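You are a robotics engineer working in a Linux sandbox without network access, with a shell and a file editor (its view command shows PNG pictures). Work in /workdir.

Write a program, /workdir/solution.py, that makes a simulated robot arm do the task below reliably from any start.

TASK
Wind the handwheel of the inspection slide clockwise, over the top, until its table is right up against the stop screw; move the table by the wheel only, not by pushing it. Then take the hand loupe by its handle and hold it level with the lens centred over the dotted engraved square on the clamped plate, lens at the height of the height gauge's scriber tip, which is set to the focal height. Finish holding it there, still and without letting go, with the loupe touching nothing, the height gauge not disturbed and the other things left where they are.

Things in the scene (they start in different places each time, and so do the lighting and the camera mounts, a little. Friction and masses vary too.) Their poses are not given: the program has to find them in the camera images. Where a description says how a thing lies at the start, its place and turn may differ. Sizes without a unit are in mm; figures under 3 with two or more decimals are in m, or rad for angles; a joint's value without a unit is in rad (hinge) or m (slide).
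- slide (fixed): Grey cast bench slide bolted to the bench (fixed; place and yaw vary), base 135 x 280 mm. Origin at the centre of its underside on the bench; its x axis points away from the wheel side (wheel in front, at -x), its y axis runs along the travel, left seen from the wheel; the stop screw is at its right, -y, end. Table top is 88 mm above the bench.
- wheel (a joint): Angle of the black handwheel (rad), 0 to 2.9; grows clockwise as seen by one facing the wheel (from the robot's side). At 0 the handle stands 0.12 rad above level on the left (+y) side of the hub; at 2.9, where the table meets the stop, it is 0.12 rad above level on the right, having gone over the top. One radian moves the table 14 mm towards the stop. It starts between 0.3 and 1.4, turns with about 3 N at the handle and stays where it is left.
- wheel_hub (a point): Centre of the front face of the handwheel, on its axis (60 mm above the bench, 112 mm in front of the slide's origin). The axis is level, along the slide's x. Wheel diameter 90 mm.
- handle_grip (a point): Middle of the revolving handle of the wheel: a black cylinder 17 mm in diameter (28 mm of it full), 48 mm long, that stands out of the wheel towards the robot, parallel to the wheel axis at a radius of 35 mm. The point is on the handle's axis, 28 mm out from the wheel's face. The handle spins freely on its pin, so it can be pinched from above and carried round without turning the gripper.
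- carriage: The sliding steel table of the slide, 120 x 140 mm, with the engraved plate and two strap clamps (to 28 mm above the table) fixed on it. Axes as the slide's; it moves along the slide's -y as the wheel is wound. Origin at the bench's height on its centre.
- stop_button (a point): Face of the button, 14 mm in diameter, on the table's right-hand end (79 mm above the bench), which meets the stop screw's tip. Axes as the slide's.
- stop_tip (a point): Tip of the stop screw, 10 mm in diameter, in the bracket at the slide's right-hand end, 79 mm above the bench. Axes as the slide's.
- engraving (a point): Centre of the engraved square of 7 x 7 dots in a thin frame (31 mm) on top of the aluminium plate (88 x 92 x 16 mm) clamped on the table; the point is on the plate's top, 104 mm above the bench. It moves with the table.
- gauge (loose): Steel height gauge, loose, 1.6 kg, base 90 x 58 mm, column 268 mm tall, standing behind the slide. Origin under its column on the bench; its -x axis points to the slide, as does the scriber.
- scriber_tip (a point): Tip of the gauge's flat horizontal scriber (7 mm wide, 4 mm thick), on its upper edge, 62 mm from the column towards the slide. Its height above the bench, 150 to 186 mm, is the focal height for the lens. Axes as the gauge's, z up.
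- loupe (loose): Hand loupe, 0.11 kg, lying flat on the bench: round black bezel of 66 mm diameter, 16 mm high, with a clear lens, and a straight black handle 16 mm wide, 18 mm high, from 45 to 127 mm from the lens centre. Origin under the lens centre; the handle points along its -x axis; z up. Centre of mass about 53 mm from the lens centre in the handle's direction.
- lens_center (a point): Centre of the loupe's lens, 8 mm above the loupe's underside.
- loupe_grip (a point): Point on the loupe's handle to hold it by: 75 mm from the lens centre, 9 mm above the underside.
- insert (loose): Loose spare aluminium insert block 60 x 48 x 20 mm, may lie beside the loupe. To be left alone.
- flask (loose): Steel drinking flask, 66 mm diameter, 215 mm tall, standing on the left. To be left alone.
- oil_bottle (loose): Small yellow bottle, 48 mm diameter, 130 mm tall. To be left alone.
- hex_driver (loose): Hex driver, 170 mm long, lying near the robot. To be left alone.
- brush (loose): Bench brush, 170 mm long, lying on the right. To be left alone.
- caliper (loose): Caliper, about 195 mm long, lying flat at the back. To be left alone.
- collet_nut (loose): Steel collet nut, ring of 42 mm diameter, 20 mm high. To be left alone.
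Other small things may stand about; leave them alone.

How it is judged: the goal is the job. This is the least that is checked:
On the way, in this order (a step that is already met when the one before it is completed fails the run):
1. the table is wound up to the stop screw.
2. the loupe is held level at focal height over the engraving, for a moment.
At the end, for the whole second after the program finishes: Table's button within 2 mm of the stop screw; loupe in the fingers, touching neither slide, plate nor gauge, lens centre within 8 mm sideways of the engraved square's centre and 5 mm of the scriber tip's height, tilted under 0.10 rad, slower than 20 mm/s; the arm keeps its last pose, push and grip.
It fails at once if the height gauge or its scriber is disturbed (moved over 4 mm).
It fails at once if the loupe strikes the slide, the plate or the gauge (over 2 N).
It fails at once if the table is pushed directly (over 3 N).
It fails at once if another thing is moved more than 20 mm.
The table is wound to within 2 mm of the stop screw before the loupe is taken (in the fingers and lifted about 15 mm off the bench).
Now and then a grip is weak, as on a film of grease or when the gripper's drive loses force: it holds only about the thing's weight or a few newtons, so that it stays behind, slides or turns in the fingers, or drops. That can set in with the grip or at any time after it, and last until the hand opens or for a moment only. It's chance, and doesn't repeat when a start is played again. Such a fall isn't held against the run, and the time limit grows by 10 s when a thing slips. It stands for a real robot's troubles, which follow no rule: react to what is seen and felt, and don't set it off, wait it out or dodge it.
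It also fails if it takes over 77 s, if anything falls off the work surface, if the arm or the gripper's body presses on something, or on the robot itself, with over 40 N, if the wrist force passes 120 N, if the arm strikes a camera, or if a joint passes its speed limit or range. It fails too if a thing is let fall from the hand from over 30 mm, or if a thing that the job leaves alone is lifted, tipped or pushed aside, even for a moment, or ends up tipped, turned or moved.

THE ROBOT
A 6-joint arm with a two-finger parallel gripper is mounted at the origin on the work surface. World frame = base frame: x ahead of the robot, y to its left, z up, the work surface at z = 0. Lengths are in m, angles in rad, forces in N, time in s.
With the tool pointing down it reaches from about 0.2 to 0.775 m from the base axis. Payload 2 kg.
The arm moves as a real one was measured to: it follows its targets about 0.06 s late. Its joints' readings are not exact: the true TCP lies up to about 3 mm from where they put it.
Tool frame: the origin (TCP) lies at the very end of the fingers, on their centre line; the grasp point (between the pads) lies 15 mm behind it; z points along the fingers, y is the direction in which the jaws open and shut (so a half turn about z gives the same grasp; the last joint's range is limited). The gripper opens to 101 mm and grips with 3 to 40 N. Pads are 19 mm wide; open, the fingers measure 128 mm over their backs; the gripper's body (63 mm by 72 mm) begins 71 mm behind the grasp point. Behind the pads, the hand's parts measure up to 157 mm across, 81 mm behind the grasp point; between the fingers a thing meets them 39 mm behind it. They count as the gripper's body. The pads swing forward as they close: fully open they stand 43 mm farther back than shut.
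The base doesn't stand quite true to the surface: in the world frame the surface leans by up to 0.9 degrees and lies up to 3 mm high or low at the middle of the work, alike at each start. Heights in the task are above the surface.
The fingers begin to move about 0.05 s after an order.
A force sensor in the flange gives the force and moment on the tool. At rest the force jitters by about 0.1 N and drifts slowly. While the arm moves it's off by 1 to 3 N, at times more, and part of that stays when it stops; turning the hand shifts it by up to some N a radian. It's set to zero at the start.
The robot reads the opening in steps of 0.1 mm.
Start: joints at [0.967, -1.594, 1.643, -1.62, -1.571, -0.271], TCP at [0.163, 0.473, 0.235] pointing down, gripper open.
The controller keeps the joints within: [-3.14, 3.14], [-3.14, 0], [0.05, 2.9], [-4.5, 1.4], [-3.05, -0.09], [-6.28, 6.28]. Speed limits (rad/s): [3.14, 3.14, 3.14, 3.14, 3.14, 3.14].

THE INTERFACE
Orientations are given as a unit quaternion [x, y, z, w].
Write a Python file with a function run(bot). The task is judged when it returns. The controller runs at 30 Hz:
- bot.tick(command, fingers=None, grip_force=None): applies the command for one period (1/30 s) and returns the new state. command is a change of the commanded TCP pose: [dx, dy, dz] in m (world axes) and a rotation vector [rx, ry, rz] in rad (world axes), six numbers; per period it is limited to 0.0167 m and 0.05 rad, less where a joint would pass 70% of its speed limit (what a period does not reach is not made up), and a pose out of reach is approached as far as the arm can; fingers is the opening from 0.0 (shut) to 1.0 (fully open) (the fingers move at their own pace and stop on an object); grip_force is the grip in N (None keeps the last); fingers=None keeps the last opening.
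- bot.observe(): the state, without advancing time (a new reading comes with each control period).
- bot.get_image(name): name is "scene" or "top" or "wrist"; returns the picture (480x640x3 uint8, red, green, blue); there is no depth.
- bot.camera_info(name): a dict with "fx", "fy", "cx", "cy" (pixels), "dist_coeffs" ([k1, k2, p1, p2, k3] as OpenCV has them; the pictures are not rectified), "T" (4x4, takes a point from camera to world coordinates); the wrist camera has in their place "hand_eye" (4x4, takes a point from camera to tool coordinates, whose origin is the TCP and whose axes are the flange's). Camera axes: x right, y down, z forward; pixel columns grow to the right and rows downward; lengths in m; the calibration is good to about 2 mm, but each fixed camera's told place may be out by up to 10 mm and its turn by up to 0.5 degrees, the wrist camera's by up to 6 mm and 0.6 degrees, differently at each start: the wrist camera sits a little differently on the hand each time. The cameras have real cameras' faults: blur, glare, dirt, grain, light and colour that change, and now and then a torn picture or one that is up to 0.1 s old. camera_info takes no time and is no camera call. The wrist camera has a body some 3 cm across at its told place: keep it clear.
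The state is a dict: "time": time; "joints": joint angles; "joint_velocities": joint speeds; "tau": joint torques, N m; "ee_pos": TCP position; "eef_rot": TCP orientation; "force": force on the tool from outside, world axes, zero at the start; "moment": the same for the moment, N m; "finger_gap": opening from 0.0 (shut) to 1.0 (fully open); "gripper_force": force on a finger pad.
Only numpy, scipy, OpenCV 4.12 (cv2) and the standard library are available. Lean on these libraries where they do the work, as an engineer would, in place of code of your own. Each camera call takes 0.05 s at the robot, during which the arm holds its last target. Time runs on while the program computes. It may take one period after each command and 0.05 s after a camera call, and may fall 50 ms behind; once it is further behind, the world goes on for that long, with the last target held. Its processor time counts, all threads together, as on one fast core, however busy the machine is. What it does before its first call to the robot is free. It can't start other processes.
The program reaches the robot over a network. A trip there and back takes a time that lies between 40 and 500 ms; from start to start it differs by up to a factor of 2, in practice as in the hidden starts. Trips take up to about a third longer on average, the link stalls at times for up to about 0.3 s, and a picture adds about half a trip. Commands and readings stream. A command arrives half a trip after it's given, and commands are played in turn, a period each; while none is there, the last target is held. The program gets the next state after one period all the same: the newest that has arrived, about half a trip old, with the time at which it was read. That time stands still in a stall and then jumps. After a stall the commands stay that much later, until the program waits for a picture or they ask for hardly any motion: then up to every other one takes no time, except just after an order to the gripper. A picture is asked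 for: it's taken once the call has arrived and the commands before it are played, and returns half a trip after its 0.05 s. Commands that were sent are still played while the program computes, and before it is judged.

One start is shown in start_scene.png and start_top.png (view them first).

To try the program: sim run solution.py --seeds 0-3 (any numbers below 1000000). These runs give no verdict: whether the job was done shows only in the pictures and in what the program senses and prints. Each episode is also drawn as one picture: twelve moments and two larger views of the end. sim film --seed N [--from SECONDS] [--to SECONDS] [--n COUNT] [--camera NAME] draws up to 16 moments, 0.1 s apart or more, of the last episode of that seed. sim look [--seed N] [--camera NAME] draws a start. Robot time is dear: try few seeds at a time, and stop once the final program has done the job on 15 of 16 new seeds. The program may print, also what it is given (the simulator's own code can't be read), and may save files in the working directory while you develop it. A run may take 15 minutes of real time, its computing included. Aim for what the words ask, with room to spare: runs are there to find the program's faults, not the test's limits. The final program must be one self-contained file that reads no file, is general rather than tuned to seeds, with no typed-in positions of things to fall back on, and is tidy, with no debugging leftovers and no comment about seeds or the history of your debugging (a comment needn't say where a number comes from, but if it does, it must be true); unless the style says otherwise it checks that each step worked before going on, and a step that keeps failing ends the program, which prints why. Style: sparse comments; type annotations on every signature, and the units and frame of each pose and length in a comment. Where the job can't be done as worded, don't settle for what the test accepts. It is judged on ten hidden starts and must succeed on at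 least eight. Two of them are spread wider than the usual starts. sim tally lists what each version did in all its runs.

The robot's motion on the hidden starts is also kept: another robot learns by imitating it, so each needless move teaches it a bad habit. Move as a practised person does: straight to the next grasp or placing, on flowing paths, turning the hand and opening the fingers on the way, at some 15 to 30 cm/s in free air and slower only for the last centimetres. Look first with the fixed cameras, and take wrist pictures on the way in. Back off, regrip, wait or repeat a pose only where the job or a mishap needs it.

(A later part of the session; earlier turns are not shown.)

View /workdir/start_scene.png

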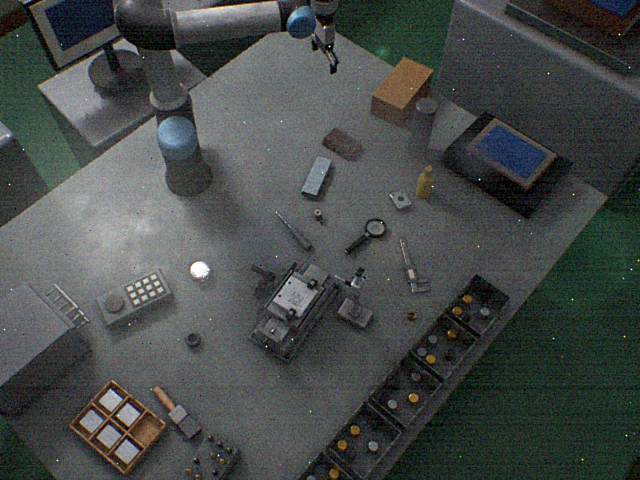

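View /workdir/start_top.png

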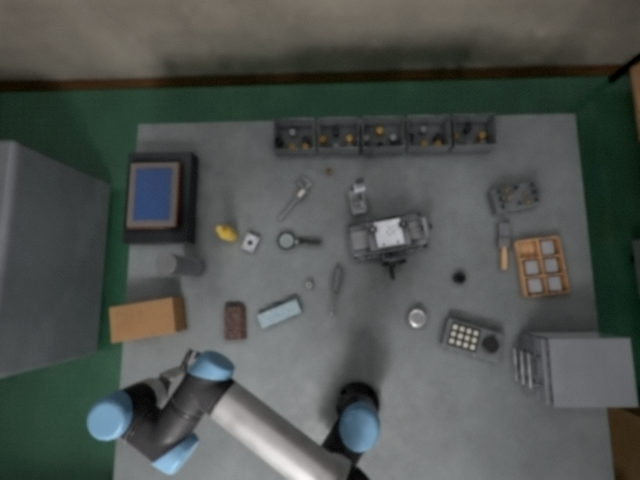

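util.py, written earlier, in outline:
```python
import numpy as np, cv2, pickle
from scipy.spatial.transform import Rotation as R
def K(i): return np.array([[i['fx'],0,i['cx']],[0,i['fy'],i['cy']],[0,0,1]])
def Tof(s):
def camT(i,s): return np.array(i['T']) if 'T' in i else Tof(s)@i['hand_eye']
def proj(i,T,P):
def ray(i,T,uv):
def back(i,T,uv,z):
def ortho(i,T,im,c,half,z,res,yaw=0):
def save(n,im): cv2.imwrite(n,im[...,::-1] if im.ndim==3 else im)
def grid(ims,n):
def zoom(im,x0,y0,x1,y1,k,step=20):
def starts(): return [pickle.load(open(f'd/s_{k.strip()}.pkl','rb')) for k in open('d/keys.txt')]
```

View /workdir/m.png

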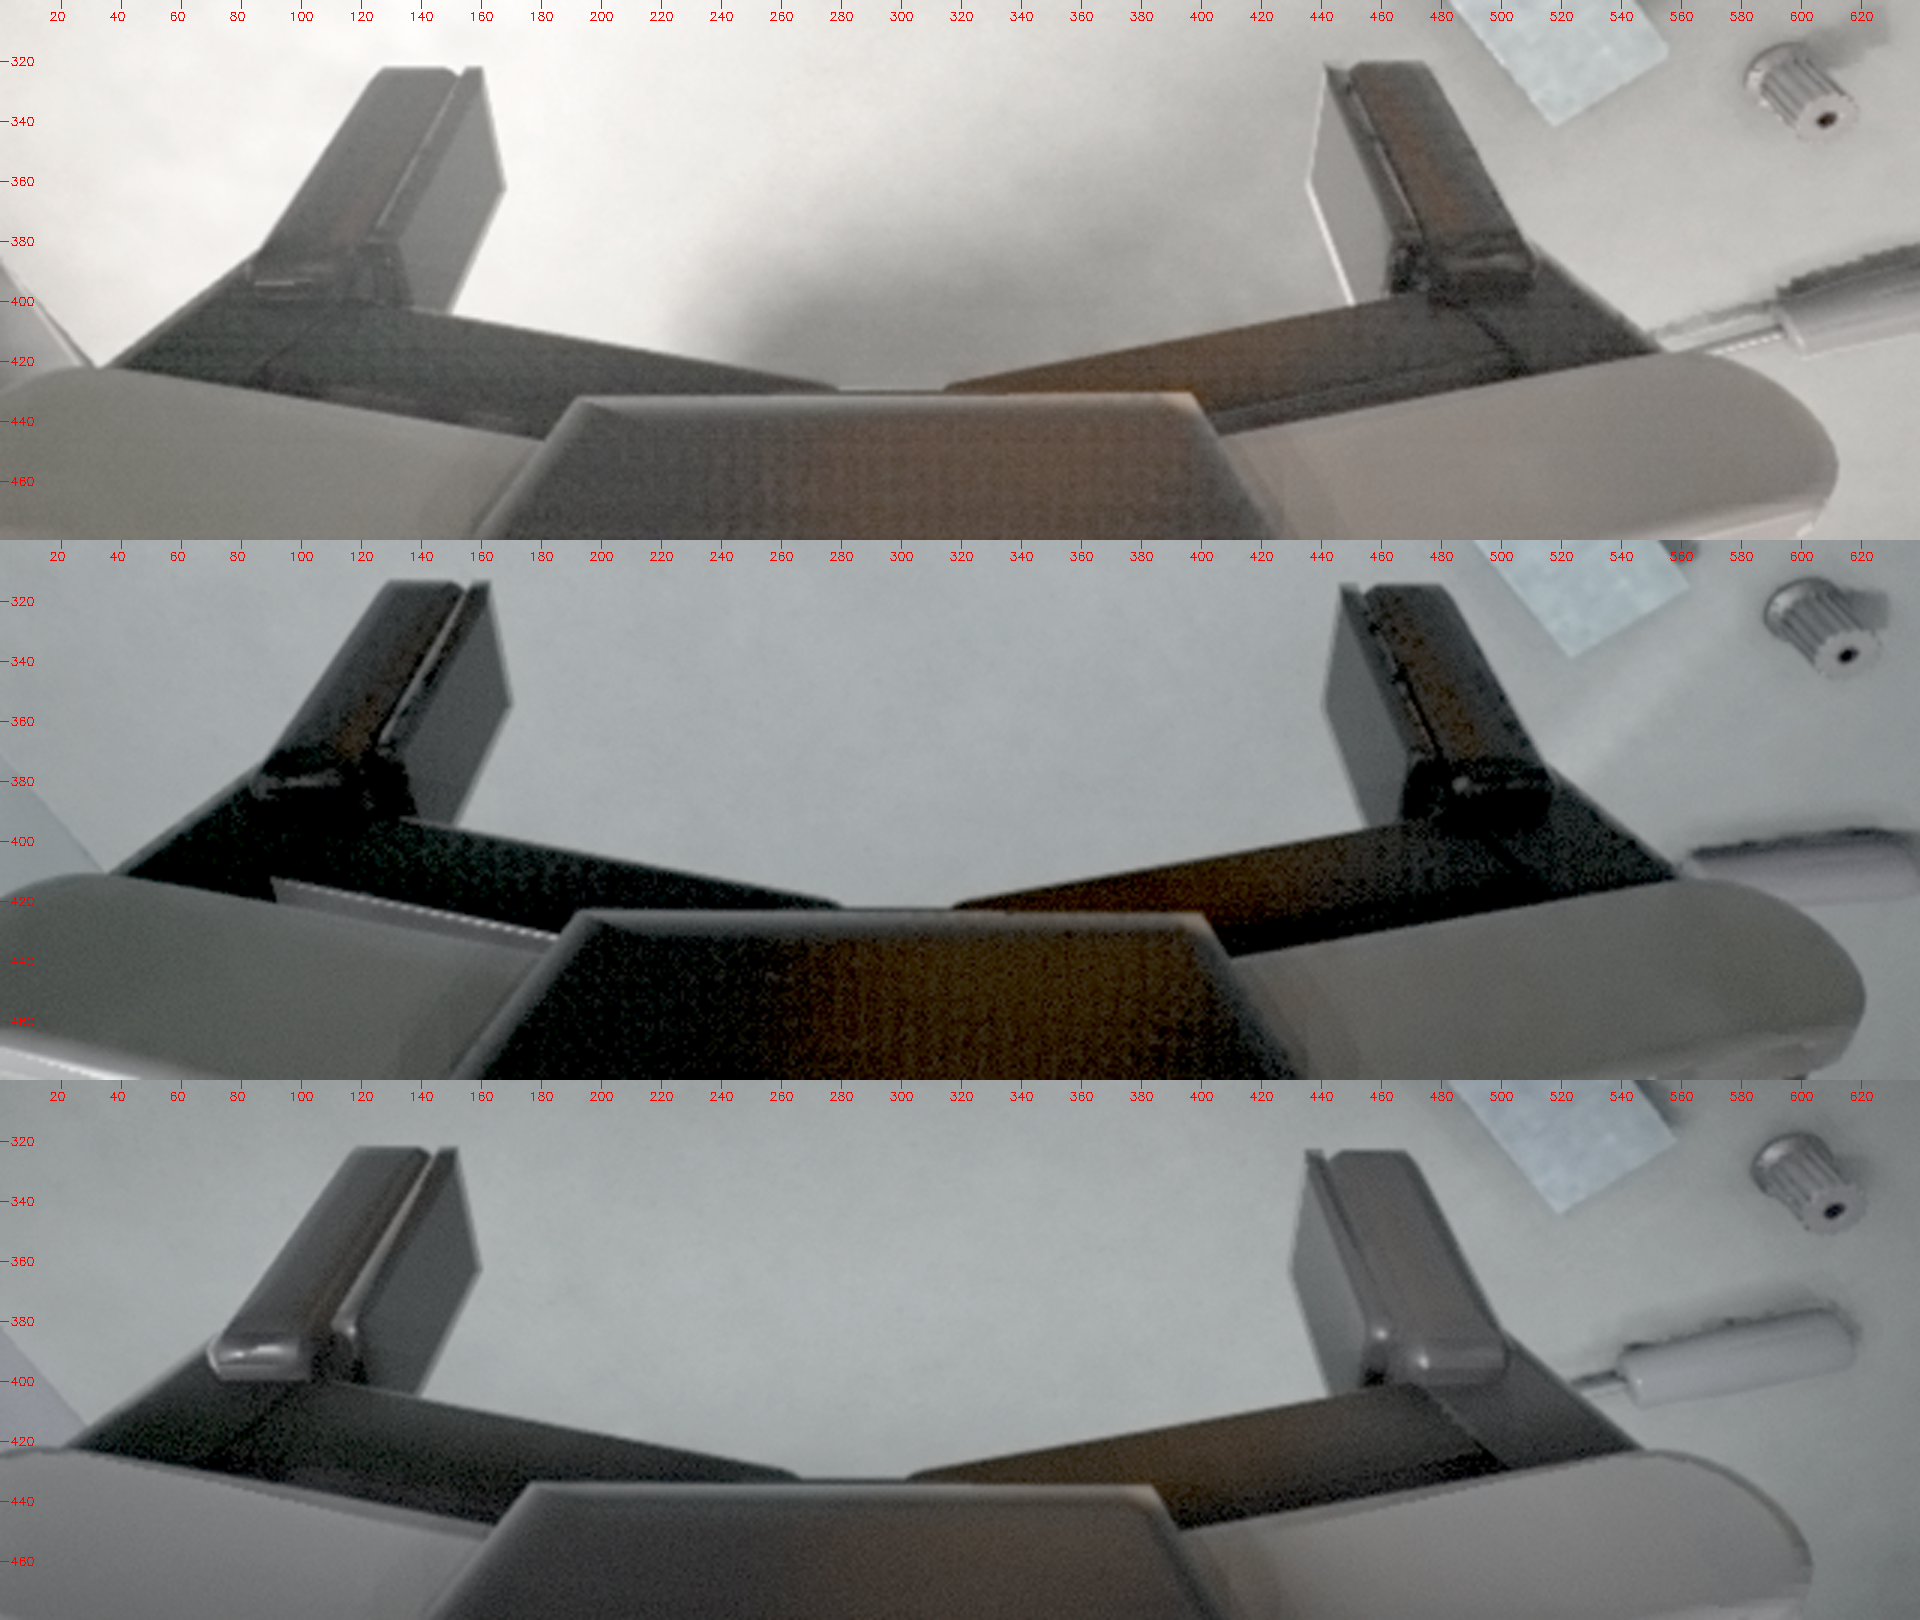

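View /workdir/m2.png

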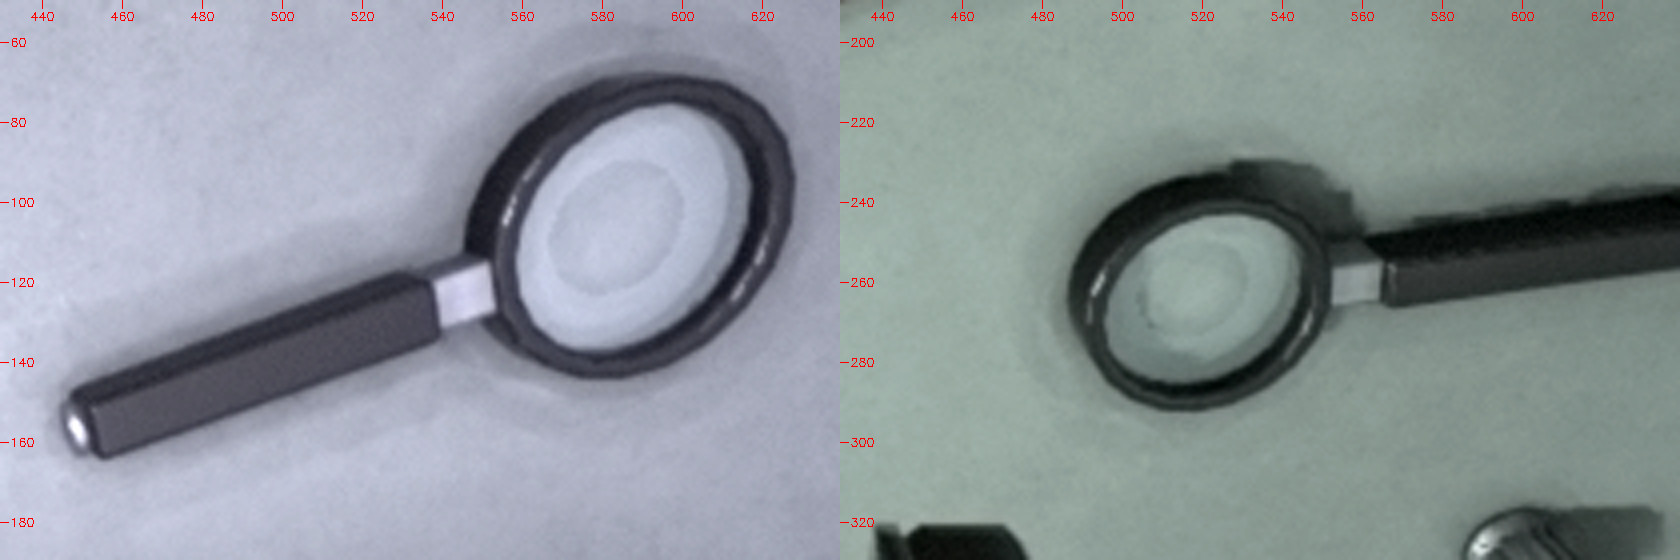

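```bash
cd /workdir; cat > vis.py <<'E'
from dataclasses import dataclass
from typing import Any, Callable, Iterator, Sequence

import cv2
import numpy as np
from scipy.interpolate import BSpline
from scipy.ndimage import maximum_filter
from scipy.optimize import least_squares
from scipy.spatial import ConvexHull
from scipy.spatial.transform import Rotation

Array = np.ndarray
Frames = Callable[[Array], Array]  # parameters -> one 4x4 body-to-camera pose per body

MM = 1e-3
BLACK, GREY, STEEL, BRIGHT = 0.1, 0.4, 0.6, 1.0


def pose(x: Sequence[float]) -> Array:
    """4x4 pose from x, y, z (m) and yaw, pitch, roll (rad); missing values are zero."""
    x = np.r_[x, np.zeros(6 - len(x))]
    out = np.eye(4)
    out[:3, :3] = Rotation.from_euler("ZYX", x[3:6]).as_matrix()
    out[:3, 3] = x[:3]
    return out


def apply(frame: Array, points: Any) -> Array:
    return np.asarray(points) @ frame[:3, :3].T + frame[:3, 3]


def wrap(angle: float) -> float:
    return (angle + np.pi) % (2 * np.pi) - np.pi


@dataclass
class Edges:
    """Samples on a model's edges, in m in their bodies' frames."""

    points: Array
    tangents: Array  # unit; on a signed edge the dark side is to its right in the picture
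    signed: Array
    body: Array
    part: Array

    def __getitem__(self, keep: Array) -> "Edges":
        return Edges(*(field[keep] for field in vars(self).values()))

    def placed(self, frames: Array, ahead: float = 0.0) -> Array:
        """The samples in camera coordinates (m), moved `ahead` (m) along their edges."""
        own = frames[self.body]
        return np.einsum("nij,nj->ni", own[:, :3, :3], self.points + ahead * self.tangents) + own[:, :3, 3]


class Part:
    """A convex piece of a thing; corners in mm in the frame of its body."""

    def __init__(self, body: int, shade: float, corners: Array, traced: bool = True) -> None:
        self.body, self.shade, self.corners = body, shade, corners * MM
        hull = ConvexHull(self.corners)
        self.planes = np.unique(hull.equations.round(6), axis=0)
        samples = []
        for face, (vertices, neighbours) in enumerate(zip(hull.simplices, hull.neighbors)):
            for k, other in enumerate(neighbours):
                left, right = hull.equations[face, :3], hull.equations[other, :3]
                if face < other and left @ right < 0.9999:
                    a, b = self.corners[np.delete(vertices, k)]
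                    length = np.linalg.norm(b - a)
                    tangent = np.cross(left, right)
                    count = max(1, round(length / (3 * MM)))
                    for u in (np.arange(count) + 0.5) / count:
                        samples.append((a + u * (b - a), tangent / np.linalg.norm(tangent), left, right))
        self.samples = np.array(samples)[: None if traced else 0]

    def crossing(self, eye: Array, rays: Array) -> Array:
        """Share of each ray from `eye` (m, body frame) at which it enters the part; inf for a miss."""
        slope = rays @ self.planes[:, :3].T
        reach = -(self.planes[:, :3] @ eye + self.planes[:, 3]) / np.where(slope == 0, 1e-12, slope)
        enter = np.where(slope < 0, reach, 0).max(axis=1)
        return np.where(enter < np.where(slope >= 0, reach, np.inf).min(axis=1), enter, np.inf)


def box(body: int, shade: float, *spans: tuple[float, float], traced: bool = True) -> Part:
    """Box from its x, y and z spans (mm, body frame)."""
    return Part(body, shade, np.array(np.meshgrid(*spans), float).reshape(3, -1).T, traced)


def turned(body: int, shade: float, axis: int, centre: tuple[float, float], *rings: tuple[float, float]) -> Part:
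    """Round part along `axis` through `centre`, from rings of (place on the axis, radius); mm, body frame."""
    angles = np.linspace(0, 2 * np.pi, 32 if rings[0][1] > 20 else 16, endpoint=False)
    circle = np.c_[np.cos(angles), np.sin(angles)]
    return Part(body, shade, np.vstack([np.insert(centre + r * circle, axis, at, axis=1) for at, r in rings]))


def visible_edges(parts: list[Part], frames: Array) -> Edges:
    """The outlines and creases of the parts that the camera sees."""
    to_body = np.linalg.inv(frames)
    found = []
    for index, part in enumerate(parts):
        points, tangents, left, right = part.samples.transpose(1, 0, 2)
        sight = to_body[part.body, :3, 3] - points
        sees_left, sees_right = (sight * left).sum(1) > 0, (sight * right).sum(1) > 0
        crease = sees_left & sees_right & ((left * right).sum(1) < 0.5) & (part.shade > BLACK)
        keep = (sees_left != sees_right) | crease
        tangents = np.where(sees_left[:, None], -tangents, tangents)
        tags = [np.full(keep.sum(), tag) for tag in (part.shade == BLACK, part.body, index)]
        found.append((points[keep], tangents[keep], *tags))
    edges = Edges(*(np.concatenate(field) for field in zip(*found)))
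    rays = edges.placed(frames)
    keep = rays[:, 2] > 0.03
    for index, part in enumerate(parts):
        inverse = to_body[part.body]
        hit = part.crossing(inverse[:3, 3], rays @ inverse[:3, :3].T)
        black_on_black = edges.signed & np.isfinite(hit) & (part.shade == BLACK)
        keep &= (edges.part == index) | ~((hit < 0.997) | black_on_black)
    return edges[keep]


class View:
    """One picture and the camera that took it."""

    def __init__(self, image: Array, info: dict[str, Any], camera: Array) -> None:
        self.info, self.camera = info, camera  # camera: 4x4, camera to world, m
        self.to_camera = np.linalg.inv(camera)
        self.grey = cv2.cvtColor(image, cv2.COLOR_RGB2GRAY).astype(np.float32)
        self.slopes = self.gradient(0.8)
        coarse = self.gradient(1.6)
        size = np.hypot(coarse[..., 0], coarse[..., 1])
        self.floor = float(np.percentile(size[::4, ::4], 70))
        self.directions = coarse / (size + 3 * self.floor)[..., None]

    def gradient(self, blur: float) -> Array:
        smooth = cv2.GaussianBlur(self.grey, (0, 0), blur)
        return cv2.merge(np.gradient(smooth)[::-1])

    def pixels(self, points: Array) -> Array:
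        """Pixels of points given in camera coordinates (m)."""
        info = self.info
        k1, k2, p1, p2, k3 = info["dist_coeffs"]
        x, y = points[..., 0] / points[..., 2], points[..., 1] / points[..., 2]
        r2 = x * x + y * y
        gain = 1 + r2 * (k1 + r2 * (k2 + r2 * k3)) + 2 * (p1 * y + p2 * x)
        return np.stack([info["fx"] * (x * gain + p2 * r2) + info["cx"],
                         info["fy"] * (y * gain + p1 * r2) + info["cy"]], axis=-1)

    def trace(self, edges: Edges, frames: Array) -> tuple[Array, Array]:
        """Pixels of the samples and their unit normals, which point to the light side."""
        at = self.pixels(edges.placed(frames))
        along = self.pixels(edges.placed(frames, 0.1 * MM)) - at
        along /= np.linalg.norm(along, axis=1, keepdims=True) + 1e-12
        return at, np.c_[along[:, 1], -along[:, 0]]

    def inside(self, edges: Edges, frames: Array) -> Edges:
        at = self.pixels(edges.placed(frames))
        return edges[((at > 4) & (at < np.array(self.grey.shape[::-1]) - 5)).all(axis=1)]

    def response(self, field: Array, at: Array, normals: Array, signed: Array) -> Array:
        """The gradient field across the edges, at pixels of shape (trials, samples, 2)."""
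        values = cv2.remap(field, at.astype(np.float32), None, cv2.INTER_LINEAR)
        across = values[..., 0] * normals[:, 0] + values[..., 1] * normals[:, 1]
        return np.where(signed, across, np.abs(across))

    def search(self, edges: Edges, frames: Frames, x: Array, sweep: Array, shifts: Array) -> tuple[Array, float]:
        """Best of x + sweep + shift, and its score; the shifts are small enough to act linearly."""
        edges = edges[:: max(1, len(edges.points) // 200)]
        weights = np.where(edges.signed, 1, 0.5).astype(np.float32)
        used = np.flatnonzero(shifts.any(axis=0))
        best = (x, -np.inf)
        for start in x + sweep:
            at, normals = self.trace(edges, frames(start))
            rates = np.array([self.pixels(edges.placed(frames(start + 1e-4 * np.eye(len(x))[k]))) - at for k in used])
            trials = at.astype(np.float32) + np.tensordot(shifts[:, used] * 1e4, rates, 1).astype(np.float32)
            scores = self.response(self.directions, trials, normals.astype(np.float32), edges.signed) @ weights
            if scores.max() / weights.sum() > best[1]:
                best = (start + shifts[scores.argmax()], scores.max() / weights.sum())
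        return best

    def match(self, edges: Edges, frames: Array, reach: float) -> tuple[Array, Array, Array]:
        """For each sample: the picture's edge within `reach` pixels, its normal, and its weight."""
        at, normals = self.trace(edges, frames)
        steps = np.arange(-reach, reach + 0.1, 0.5)
        across = self.response(self.slopes, at + steps[:, None, None] * normals, normals, edges.signed)
        low, mid, high = across[:-2], across[1:-1], across[2:]
        peaks = np.where((mid > low) & (mid >= high), mid, 0) * (1 - 0.5 * (steps[1:-1, None] / reach) ** 2)
        pick = peaks.argmax(axis=0), np.arange(len(at))
        bend = np.minimum(low[pick] - 2 * mid[pick] + high[pick], -1e-6)
        offset = steps[1:-1][pick[0]] + np.clip(0.25 * (low[pick] - high[pick]) / bend, -0.25, 0.25)
        strength = np.maximum(peaks[pick], 0)
        weight = strength / (strength + 3 * self.floor) * np.where(edges.signed, 1, 0.6)
        return at + offset[:, None] * normals, normals, weight

    def fit(self, edges: Edges, frames: Frames, x: Array, prior: Array, spread: Array,
            reaches: Sequence[float] = (5, 3, 2)) -> tuple[Array, Array]:
        """Fits the parameters with a nonzero spread; returns them and each body's share of matched samples."""
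        x, free = x.copy(), spread > 0

        def misfit(values: Array) -> Array:
            x[free] = values
            return ((self.pixels(edges.placed(frames(x))) - found) * normals).sum(axis=1)

        def residuals(values: Array) -> Array:
            error = misfit(values)
            softened = error / np.sqrt(1 + (error / (0.3 * reach)) ** 2)
            return np.r_[weight * softened, (values - prior[free]) / spread[free]]

        for reach in reaches:
            found, normals, weight = self.match(edges, frames(x), reach)
            result = least_squares(residuals, x[free], x_scale=spread[free], method="lm", ftol=1e-3)
            good = (np.abs(misfit(result.x)) < 1) & (weight > 0.25)
        count = len(frames(x))
        return x, np.bincount(edges.body, good, count) / np.maximum(np.bincount(edges.body, minlength=count), 8)


def grid(size: int, axes: dict[int, tuple[float, float]]) -> Array:
    """All combinations of offsets; `axes` maps a parameter's index to (half range, step)."""
    ranges = [step * np.arange(-round(half / step), round(half / step) + 1) for half, step in axes.values()]
    out = np.zeros((int(np.prod([len(r) for r in ranges])), size))
    for index, values in zip(axes, np.meshgrid(*ranges)):
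        out[:, index] = values.ravel()
    return out


BASE, TABLE, CRANK, GAUGE, SLIDER, LOUPE, HAND = range(7)
E
cat > mod.py <<'E'
from vis import *
SLIDE_PARTS = [
    box(BASE, GREY, (-67.5, 67.5), (-140, 140), (0, 10)),
    box(BASE, GREY, (-52, 52), (-130, 130), (10, 48)),
    box(BASE, STEEL, (-31, 31), (-120, 132), (52, 65)),
    box(BASE, GREY, (-34, 34), (-132, -120.5), (48, 93)),
    box(BASE, BLACK, (-85, -62), (-27, 27), (12, 70), traced=False),
    turned(BASE, BLACK, 0, (0, 60), (-112, 45), (-97, 45)),
    turned(BASE, BLACK, 1, (0, 79), (-153, 9), (-143, 9)),
    *(turned(BASE, BLACK, 2, (x, y), (10, 5.5), (18, 5.5)) for x in (-58, 58) for y in (-129, 129)),
    turned(CRANK, BLACK, 0, (0, 0), (-20, 6), (-14, 8.5), (14, 8.5), (26, 6.5)),
    box(TABLE, STEEL, (-60, 60), (-70, 70), (66, 88)),
    box(TABLE, BLACK, (-56.5, -49.5), (-70.5, 70.5), (88, 88.3)),
    box(TABLE, BLACK, (49.5, 56.5), (-70.5, 70.5), (88, 88.3)),
    box(TABLE, BLACK, (-67.5, -59.5), (-96, 96), (73, 84)),
    box(TABLE, BRIGHT, (-44, 44), (-46, 46), (88, 104)),
    *(turned(TABLE, BLACK, 2, (-36, y), (104, 4.3), (104.2, 4.3)) for y in (-24, 24)),
    *(box(TABLE, BLACK, (12, 29), (38 * s, 68 * s), (104, 111)) for s in (-1, 1)),
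    *(box(TABLE, BLACK, (12, 29), (61 * s, 68 * s), (88, 104), traced=False) for s in (-1, 1)),
    *(turned(TABLE, STEEL, 2, (20.5, 54 * s), (115.5, 6), (116, 6)) for s in (-1, 1)),
]
GAUGE_PARTS = [
    box(GAUGE, STEEL, (-44, 46), (-29, 29), (0, 24)),
    box(GAUGE, STEEL, (-14, 14), (-15, 15), (24, 42)),
    box(GAUGE, STEEL, (-5, 5), (-10, 10), (42, 262)),
    box(GAUGE, BLACK, (-8, 8), (-12, 12), (262, 270)),
    box(SLIDER, STEEL, (-14, 10), (-16, 16), (-10, 32)),
    box(SLIDER, BLACK, (-38, -14), (-4, 4), (-8, 0)),
    box(SLIDER, STEEL, (-70, -38), (-3.5, 3.5), (-4, 0)),
    turned(SLIDER, BLACK, 1, (2, 14), (20, 6), (29, 6)),
]
LOUPE_PARTS = [
    turned(LOUPE, BLACK, 2, (0, 0), (0, 33), (16, 33)),
    box(LOUPE, STEEL, (-45, -33), (-6, 6), (3, 15), traced=False),
    box(LOUPE, BLACK, (-127, -45), (-8, 8), (0, 18)),
]
E
cat > t_fing.py <<'E'
from util import *
import vis,time
from vis import View,Edges,grid as G,pose
from scipy.optimize import least_squares
S=starts();I=S[0]['info']['wrist'];HE=np.array(I['hand_eye'])
px=np.array([(118,875),(258,765),(388,581),(488,581),(512,705),(456,826),(835,903)],float);px[:,1]-=540;px=(px+.5)/3-.5+[0,300]
xs=np.array([6,6,8,9.5,-9.5,-9.5,-5])*1e-3
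d=ray(I,HE,px);V0=HE[:3,3]+d*((xs-HE[0,3])/d[:,0])[:,None];print(V0*1e3)
V=V0*1e3; V[:,1:]+=np.array([-50.5,-43])-V[3:5,1:].mean(0); print(V)
seg=[(0,1),(1,2),(2,3),(3,4),(4,5),(5,6)]
L=np.array([V[a] for a in range(7)]+[V[5]])
seg=[(0,1),(1,2),(2,3),(3,4),(4,5),(7,6)]
L[7]=V[5]; 
def edges(L):
    P=[];T=[]
    for s in (1,-1):
        for (a,b),n in zip(seg,(8,12,8,10,10,16)):
            A=L[a]*[1,s,1]*1e-3;B=L[b]*[1,s,1]*1e-3
            for u in np.linspace(.15,.85,n): P.append(A+u*(B-A));T.append(s*(B-A)/np.linalg.norm(B-A))
    n=len(P);return Edges(np.array(P),np.array(T),np.ones(n,bool),np.zeros(n,int),np.zeros(n,int))
cam=lambda x: pose(x[:3])@HE@pose(np.r_[0,0,0,x[3:]])
fr=lambda x: np.linalg.inv(cam(x))[None]
vs=[View(D['im'][2][1],I,np.eye(4)) for D in S]
sp=np.r_[[.003]*3,[.005]*3];X=[]
E=edges(L)
for v in vs:
    t=time.time();x,sc=v.search(E,fr,np.zeros(6),np.zeros((1,6)),G(6,{0:(.009,.001),1:(.009,.001),2:(.009,.001)}))
    x,q=v.fit(E,fr,x,np.zeros(6),sp,(8,5,3));X.append(x);print(x*1e3,sc,q,time.time()-t)
X=np.array(X);L0=L.copy()
Lp=L0.copy();Lp[3]=[9.5,-50.5,-43];Lp[4]=[-9.5,-50.5,-43];Lp[5,:2]=[-9.5,-50.5]
Ls=np.full(L.shape,5.);Ls[3:5]=[.5,.3,3];Ls[5,:2]=[.5,.3]
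for it in range(3):
    E=edges(L);M=[v.match(E,fr(x),3) for v,x in zip(vs,X)]
    def res(z):
        l=z[:24].reshape(8,3);E=edges(l);xx=z[24:].reshape(-1,6)
        r=[((l-Lp)/Ls).ravel(),(xx/sp).ravel(),[(l[3,2]-l[4,2])/.3]]
        for v,x,(f,n,w) in zip(vs,xx,M):
            e=((v.pixels(E.placed(fr(x)))-f)*n).sum(1);r.append(2*w*e/np.sqrt(1+(e/.7)**2))
        return np.concatenate(r)
    s=least_squares(res,np.r_[L.ravel(),X.ravel()],x_scale=np.r_[np.ones(24),np.tile(sp,len(X))],max_nfev=10);L=s.x[:24].reshape(8,3);X=s.x[24:].reshape(-1,6);print(s.cost)
print(L.round(2));print(np.c_[X*1e3,np.linalg.norm(X[:,:3],axis=1)*1e3].round(1));print(X.mean(0)*1e3,X.std(0)*1e3)
print([v.fit(edges(L),fr,x,np.zeros(6),sp)[1][0].round(2) for v,x in zip(vs,X)])
E
python3 t_fing.py
```

```text
[[  6.     -69.012  -87.4727]
 [  6.     -63.1608 -73.4518]
 [  8.     -61.1014 -44.2223]
 [  9.5    -47.9194 -46.2674]
 [ -9.5    -47.9891 -46.0241]
 [ -9.5    -48.0226 -66.2795]
 [ -5.      -3.9765 -80.7682]]
[[  6.     -71.5577 -84.327 ]
 [  6.     -65.7066 -70.306 ]
 [  8.     -63.6471 -41.0765]
 [  9.5    -50.4652 -43.1216]
 [ -9.5    -50.5348 -42.8784]
 [ -9.5    -50.5683 -63.1337]
 [ -5.      -6.5222 -77.6224]]
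[ 1.6781 -1.4642  3.0121  8.4817  1.5814  6.9393] 0.8125833 [0.7344] 0.05759692192077637
[1.9965 4.0671 1.9325 7.3786 4.1583 1.3109] 0.8047677 [0.7109] 0.040776968002319336
[ 3.7894 -0.3797  0.6697 -1.7348 -2.0235  3.5518] 0.83896685 [0.7031] 0.039548635482788086
[-1.5345  0.3653  2.8816  6.5138  0.8092  4.0176] 0.8558638 [0.7188] 0.036702632904052734
[-0.3237  0.5216 -4.9592  9.5935  0.8476 -0.9356] 0.84445095 [0.6172] 0.03890275955200195
[-3.3041 -0.9325 -3.267   0.9837 -0.8536 -4.6353] 0.84031403 [0.5625] 0.03444719314575195
[-1.7793 -1.2441  5.3957  8.1806  0.8881  4.4119] 0.8241904 [0.7031] 0.0397028923034668
[-0.801   1.882   1.6957  8.7696  2.2102  4.1057] 0.8184478 [0.6641] 0.04633069038391113
[ 0.3021  2.1912  2.1917 -1.3028 -0.0511  3.9614] 0.7726848 [0.6562] 0.04504680633544922
[-1.1123 -2.0038  2.1487  3.5953 -0.5117  3.9825] 0.870545 [0.7422] 0.03897261619567871
[ 3.0493  3.9552 -1.8814  8.6644  3.5029  4.2894] 0.79403293 [0.6875] 0.04524660110473633
[ 4.2748 -1.3036 -0.6473  1.1199 -1.5075  4.2651] 0.8834275 [0.6875] 0.04113602638244629
[-2.9185  0.6655  4.0702  7.0437  2.987   0.3021] 0.8482625 [0.7656] 0.04208230972290039
[-1.2978 -2.5303  3.4313  0.5602 -2.0959  4.481 ] 0.8993184 [0.7188] 0.038014888763427734
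[ 1.2311 -1.1115  2.5545  4.491   0.3058  4.2294] 0.8812805 [0.7656] 0.033709049224853516
[-2.4078  5.397   4.0729  7.3264  4.4299  3.4922] 0.8825897 [0.7109] 0.03848910331726074
[1.6325 0.7963 4.8344 0.2143 1.193  4.1155] 0.87356824 [0.7656] 0.032654762268066406
[-4.8105  1.4351  3.6158 -1.2356 -0.7316  2.2591] 0.84642506 [0.7266] 0.035970211029052734
[ 1.1469 -0.8553  6.3101 -0.5299 -0.711   4.9004] 0.86444473 [0.7266] 0.03630518913269043
[ 0.7804  3.6032  0.8403 -1.3609  0.5672  3.4529] 0.81731486 [0.7188] 0.04178905487060547
244.56201256499654
299.61115524619134
314.26376622185904
[[  8.31 -69.53 -87.13]
 [ 10.55 -61.73 -76.3 ]
 [ 10.54 -61.82 -47.32]
 [  9.09 -50.56 -45.61]
 [ -9.16 -50.56 -45.5 ]
 [ -9.72 -50.8  -60.14]
 [  6.86  -9.12 -88.84]
 [  6.71 -54.05 -78.85]]
[[ 1.4 -1.8  1.9  7.   0.4  3.4  3. ]
 [ 1.7  3.3  0.6  3.3  4.7 -0.4  3.8]
 [ 3.3  0.1 -0.3 -3.7 -8.5  1.2  3.4]
 [-1.8 -0.3  2.   3.1  0.5  1.3  2.7]
 [-1.1  0.1 -5.   6.9 -1.  -0.6  5.1]
 [-4.2 -1.6 -3.2 -4.3 -0.2 -2.2  5.6]
 [-1.7 -3.   3.8  3.7  7.7  1.9  5.1]
 [-1.4  2.   0.7  6.2 -3.3  4.5  2.6]
 [ 0.   2.2  1.1 -4.7 -4.5  1.9  2.5]
 [-0.4 -2.3  1.8  1.2 -1.8 -6.2  3. ]
 [ 3.   3.4 -2.5  5.4  2.3 -0.   5.2]
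 [ 3.7 -0.8 -1.7 -2.1 -8.   3.4  4.2]
 [-3.4 -0.4  2.9  0.3  4.   0.9  4.5]
 [-0.6 -2.9  2.7 -1.8 -2.2 -5.   4. ]
 [ 1.7 -2.4  1.2  1.2  5.8 -1.5  3.2]
 [-2.9  3.9  2.5  0.6  8.1  6.2  5.5]
 [ 1.7 -0.1  3.1 -2.3  4.   0.5  3.6]
 [-4.6  0.6  3.  -6.3 -0.5 -3.   5.5]
 [ 1.6 -2.2  4.  -4.6  5.7  1.9  4.9]
 [ 1.   2.3  0.4 -6.   2.  -4.   2.6]]
[-0.1443  0.005   0.9607  0.1546  0.7534  0.2165] [2.4143 2.1502 2.3771 4.2686 4.5785 3.0956]
[np.float64(0.95), np.float64(0.79), np.float64(0.94), np.float64(0.95), np.float64(0.95), np.float64(0.88), np.float64(0.95), np.float64(0.95), np.float64(0.95), np.float64(0.95), np.float64(0.95), np.float64(0.95), np.float64(0.88), np.float64(0.95), np.float64(0.95), np.float64(0.88), np.float64(0.89), np.float64(0.95), np.float64(0.95), np.float64(0.89)]
```

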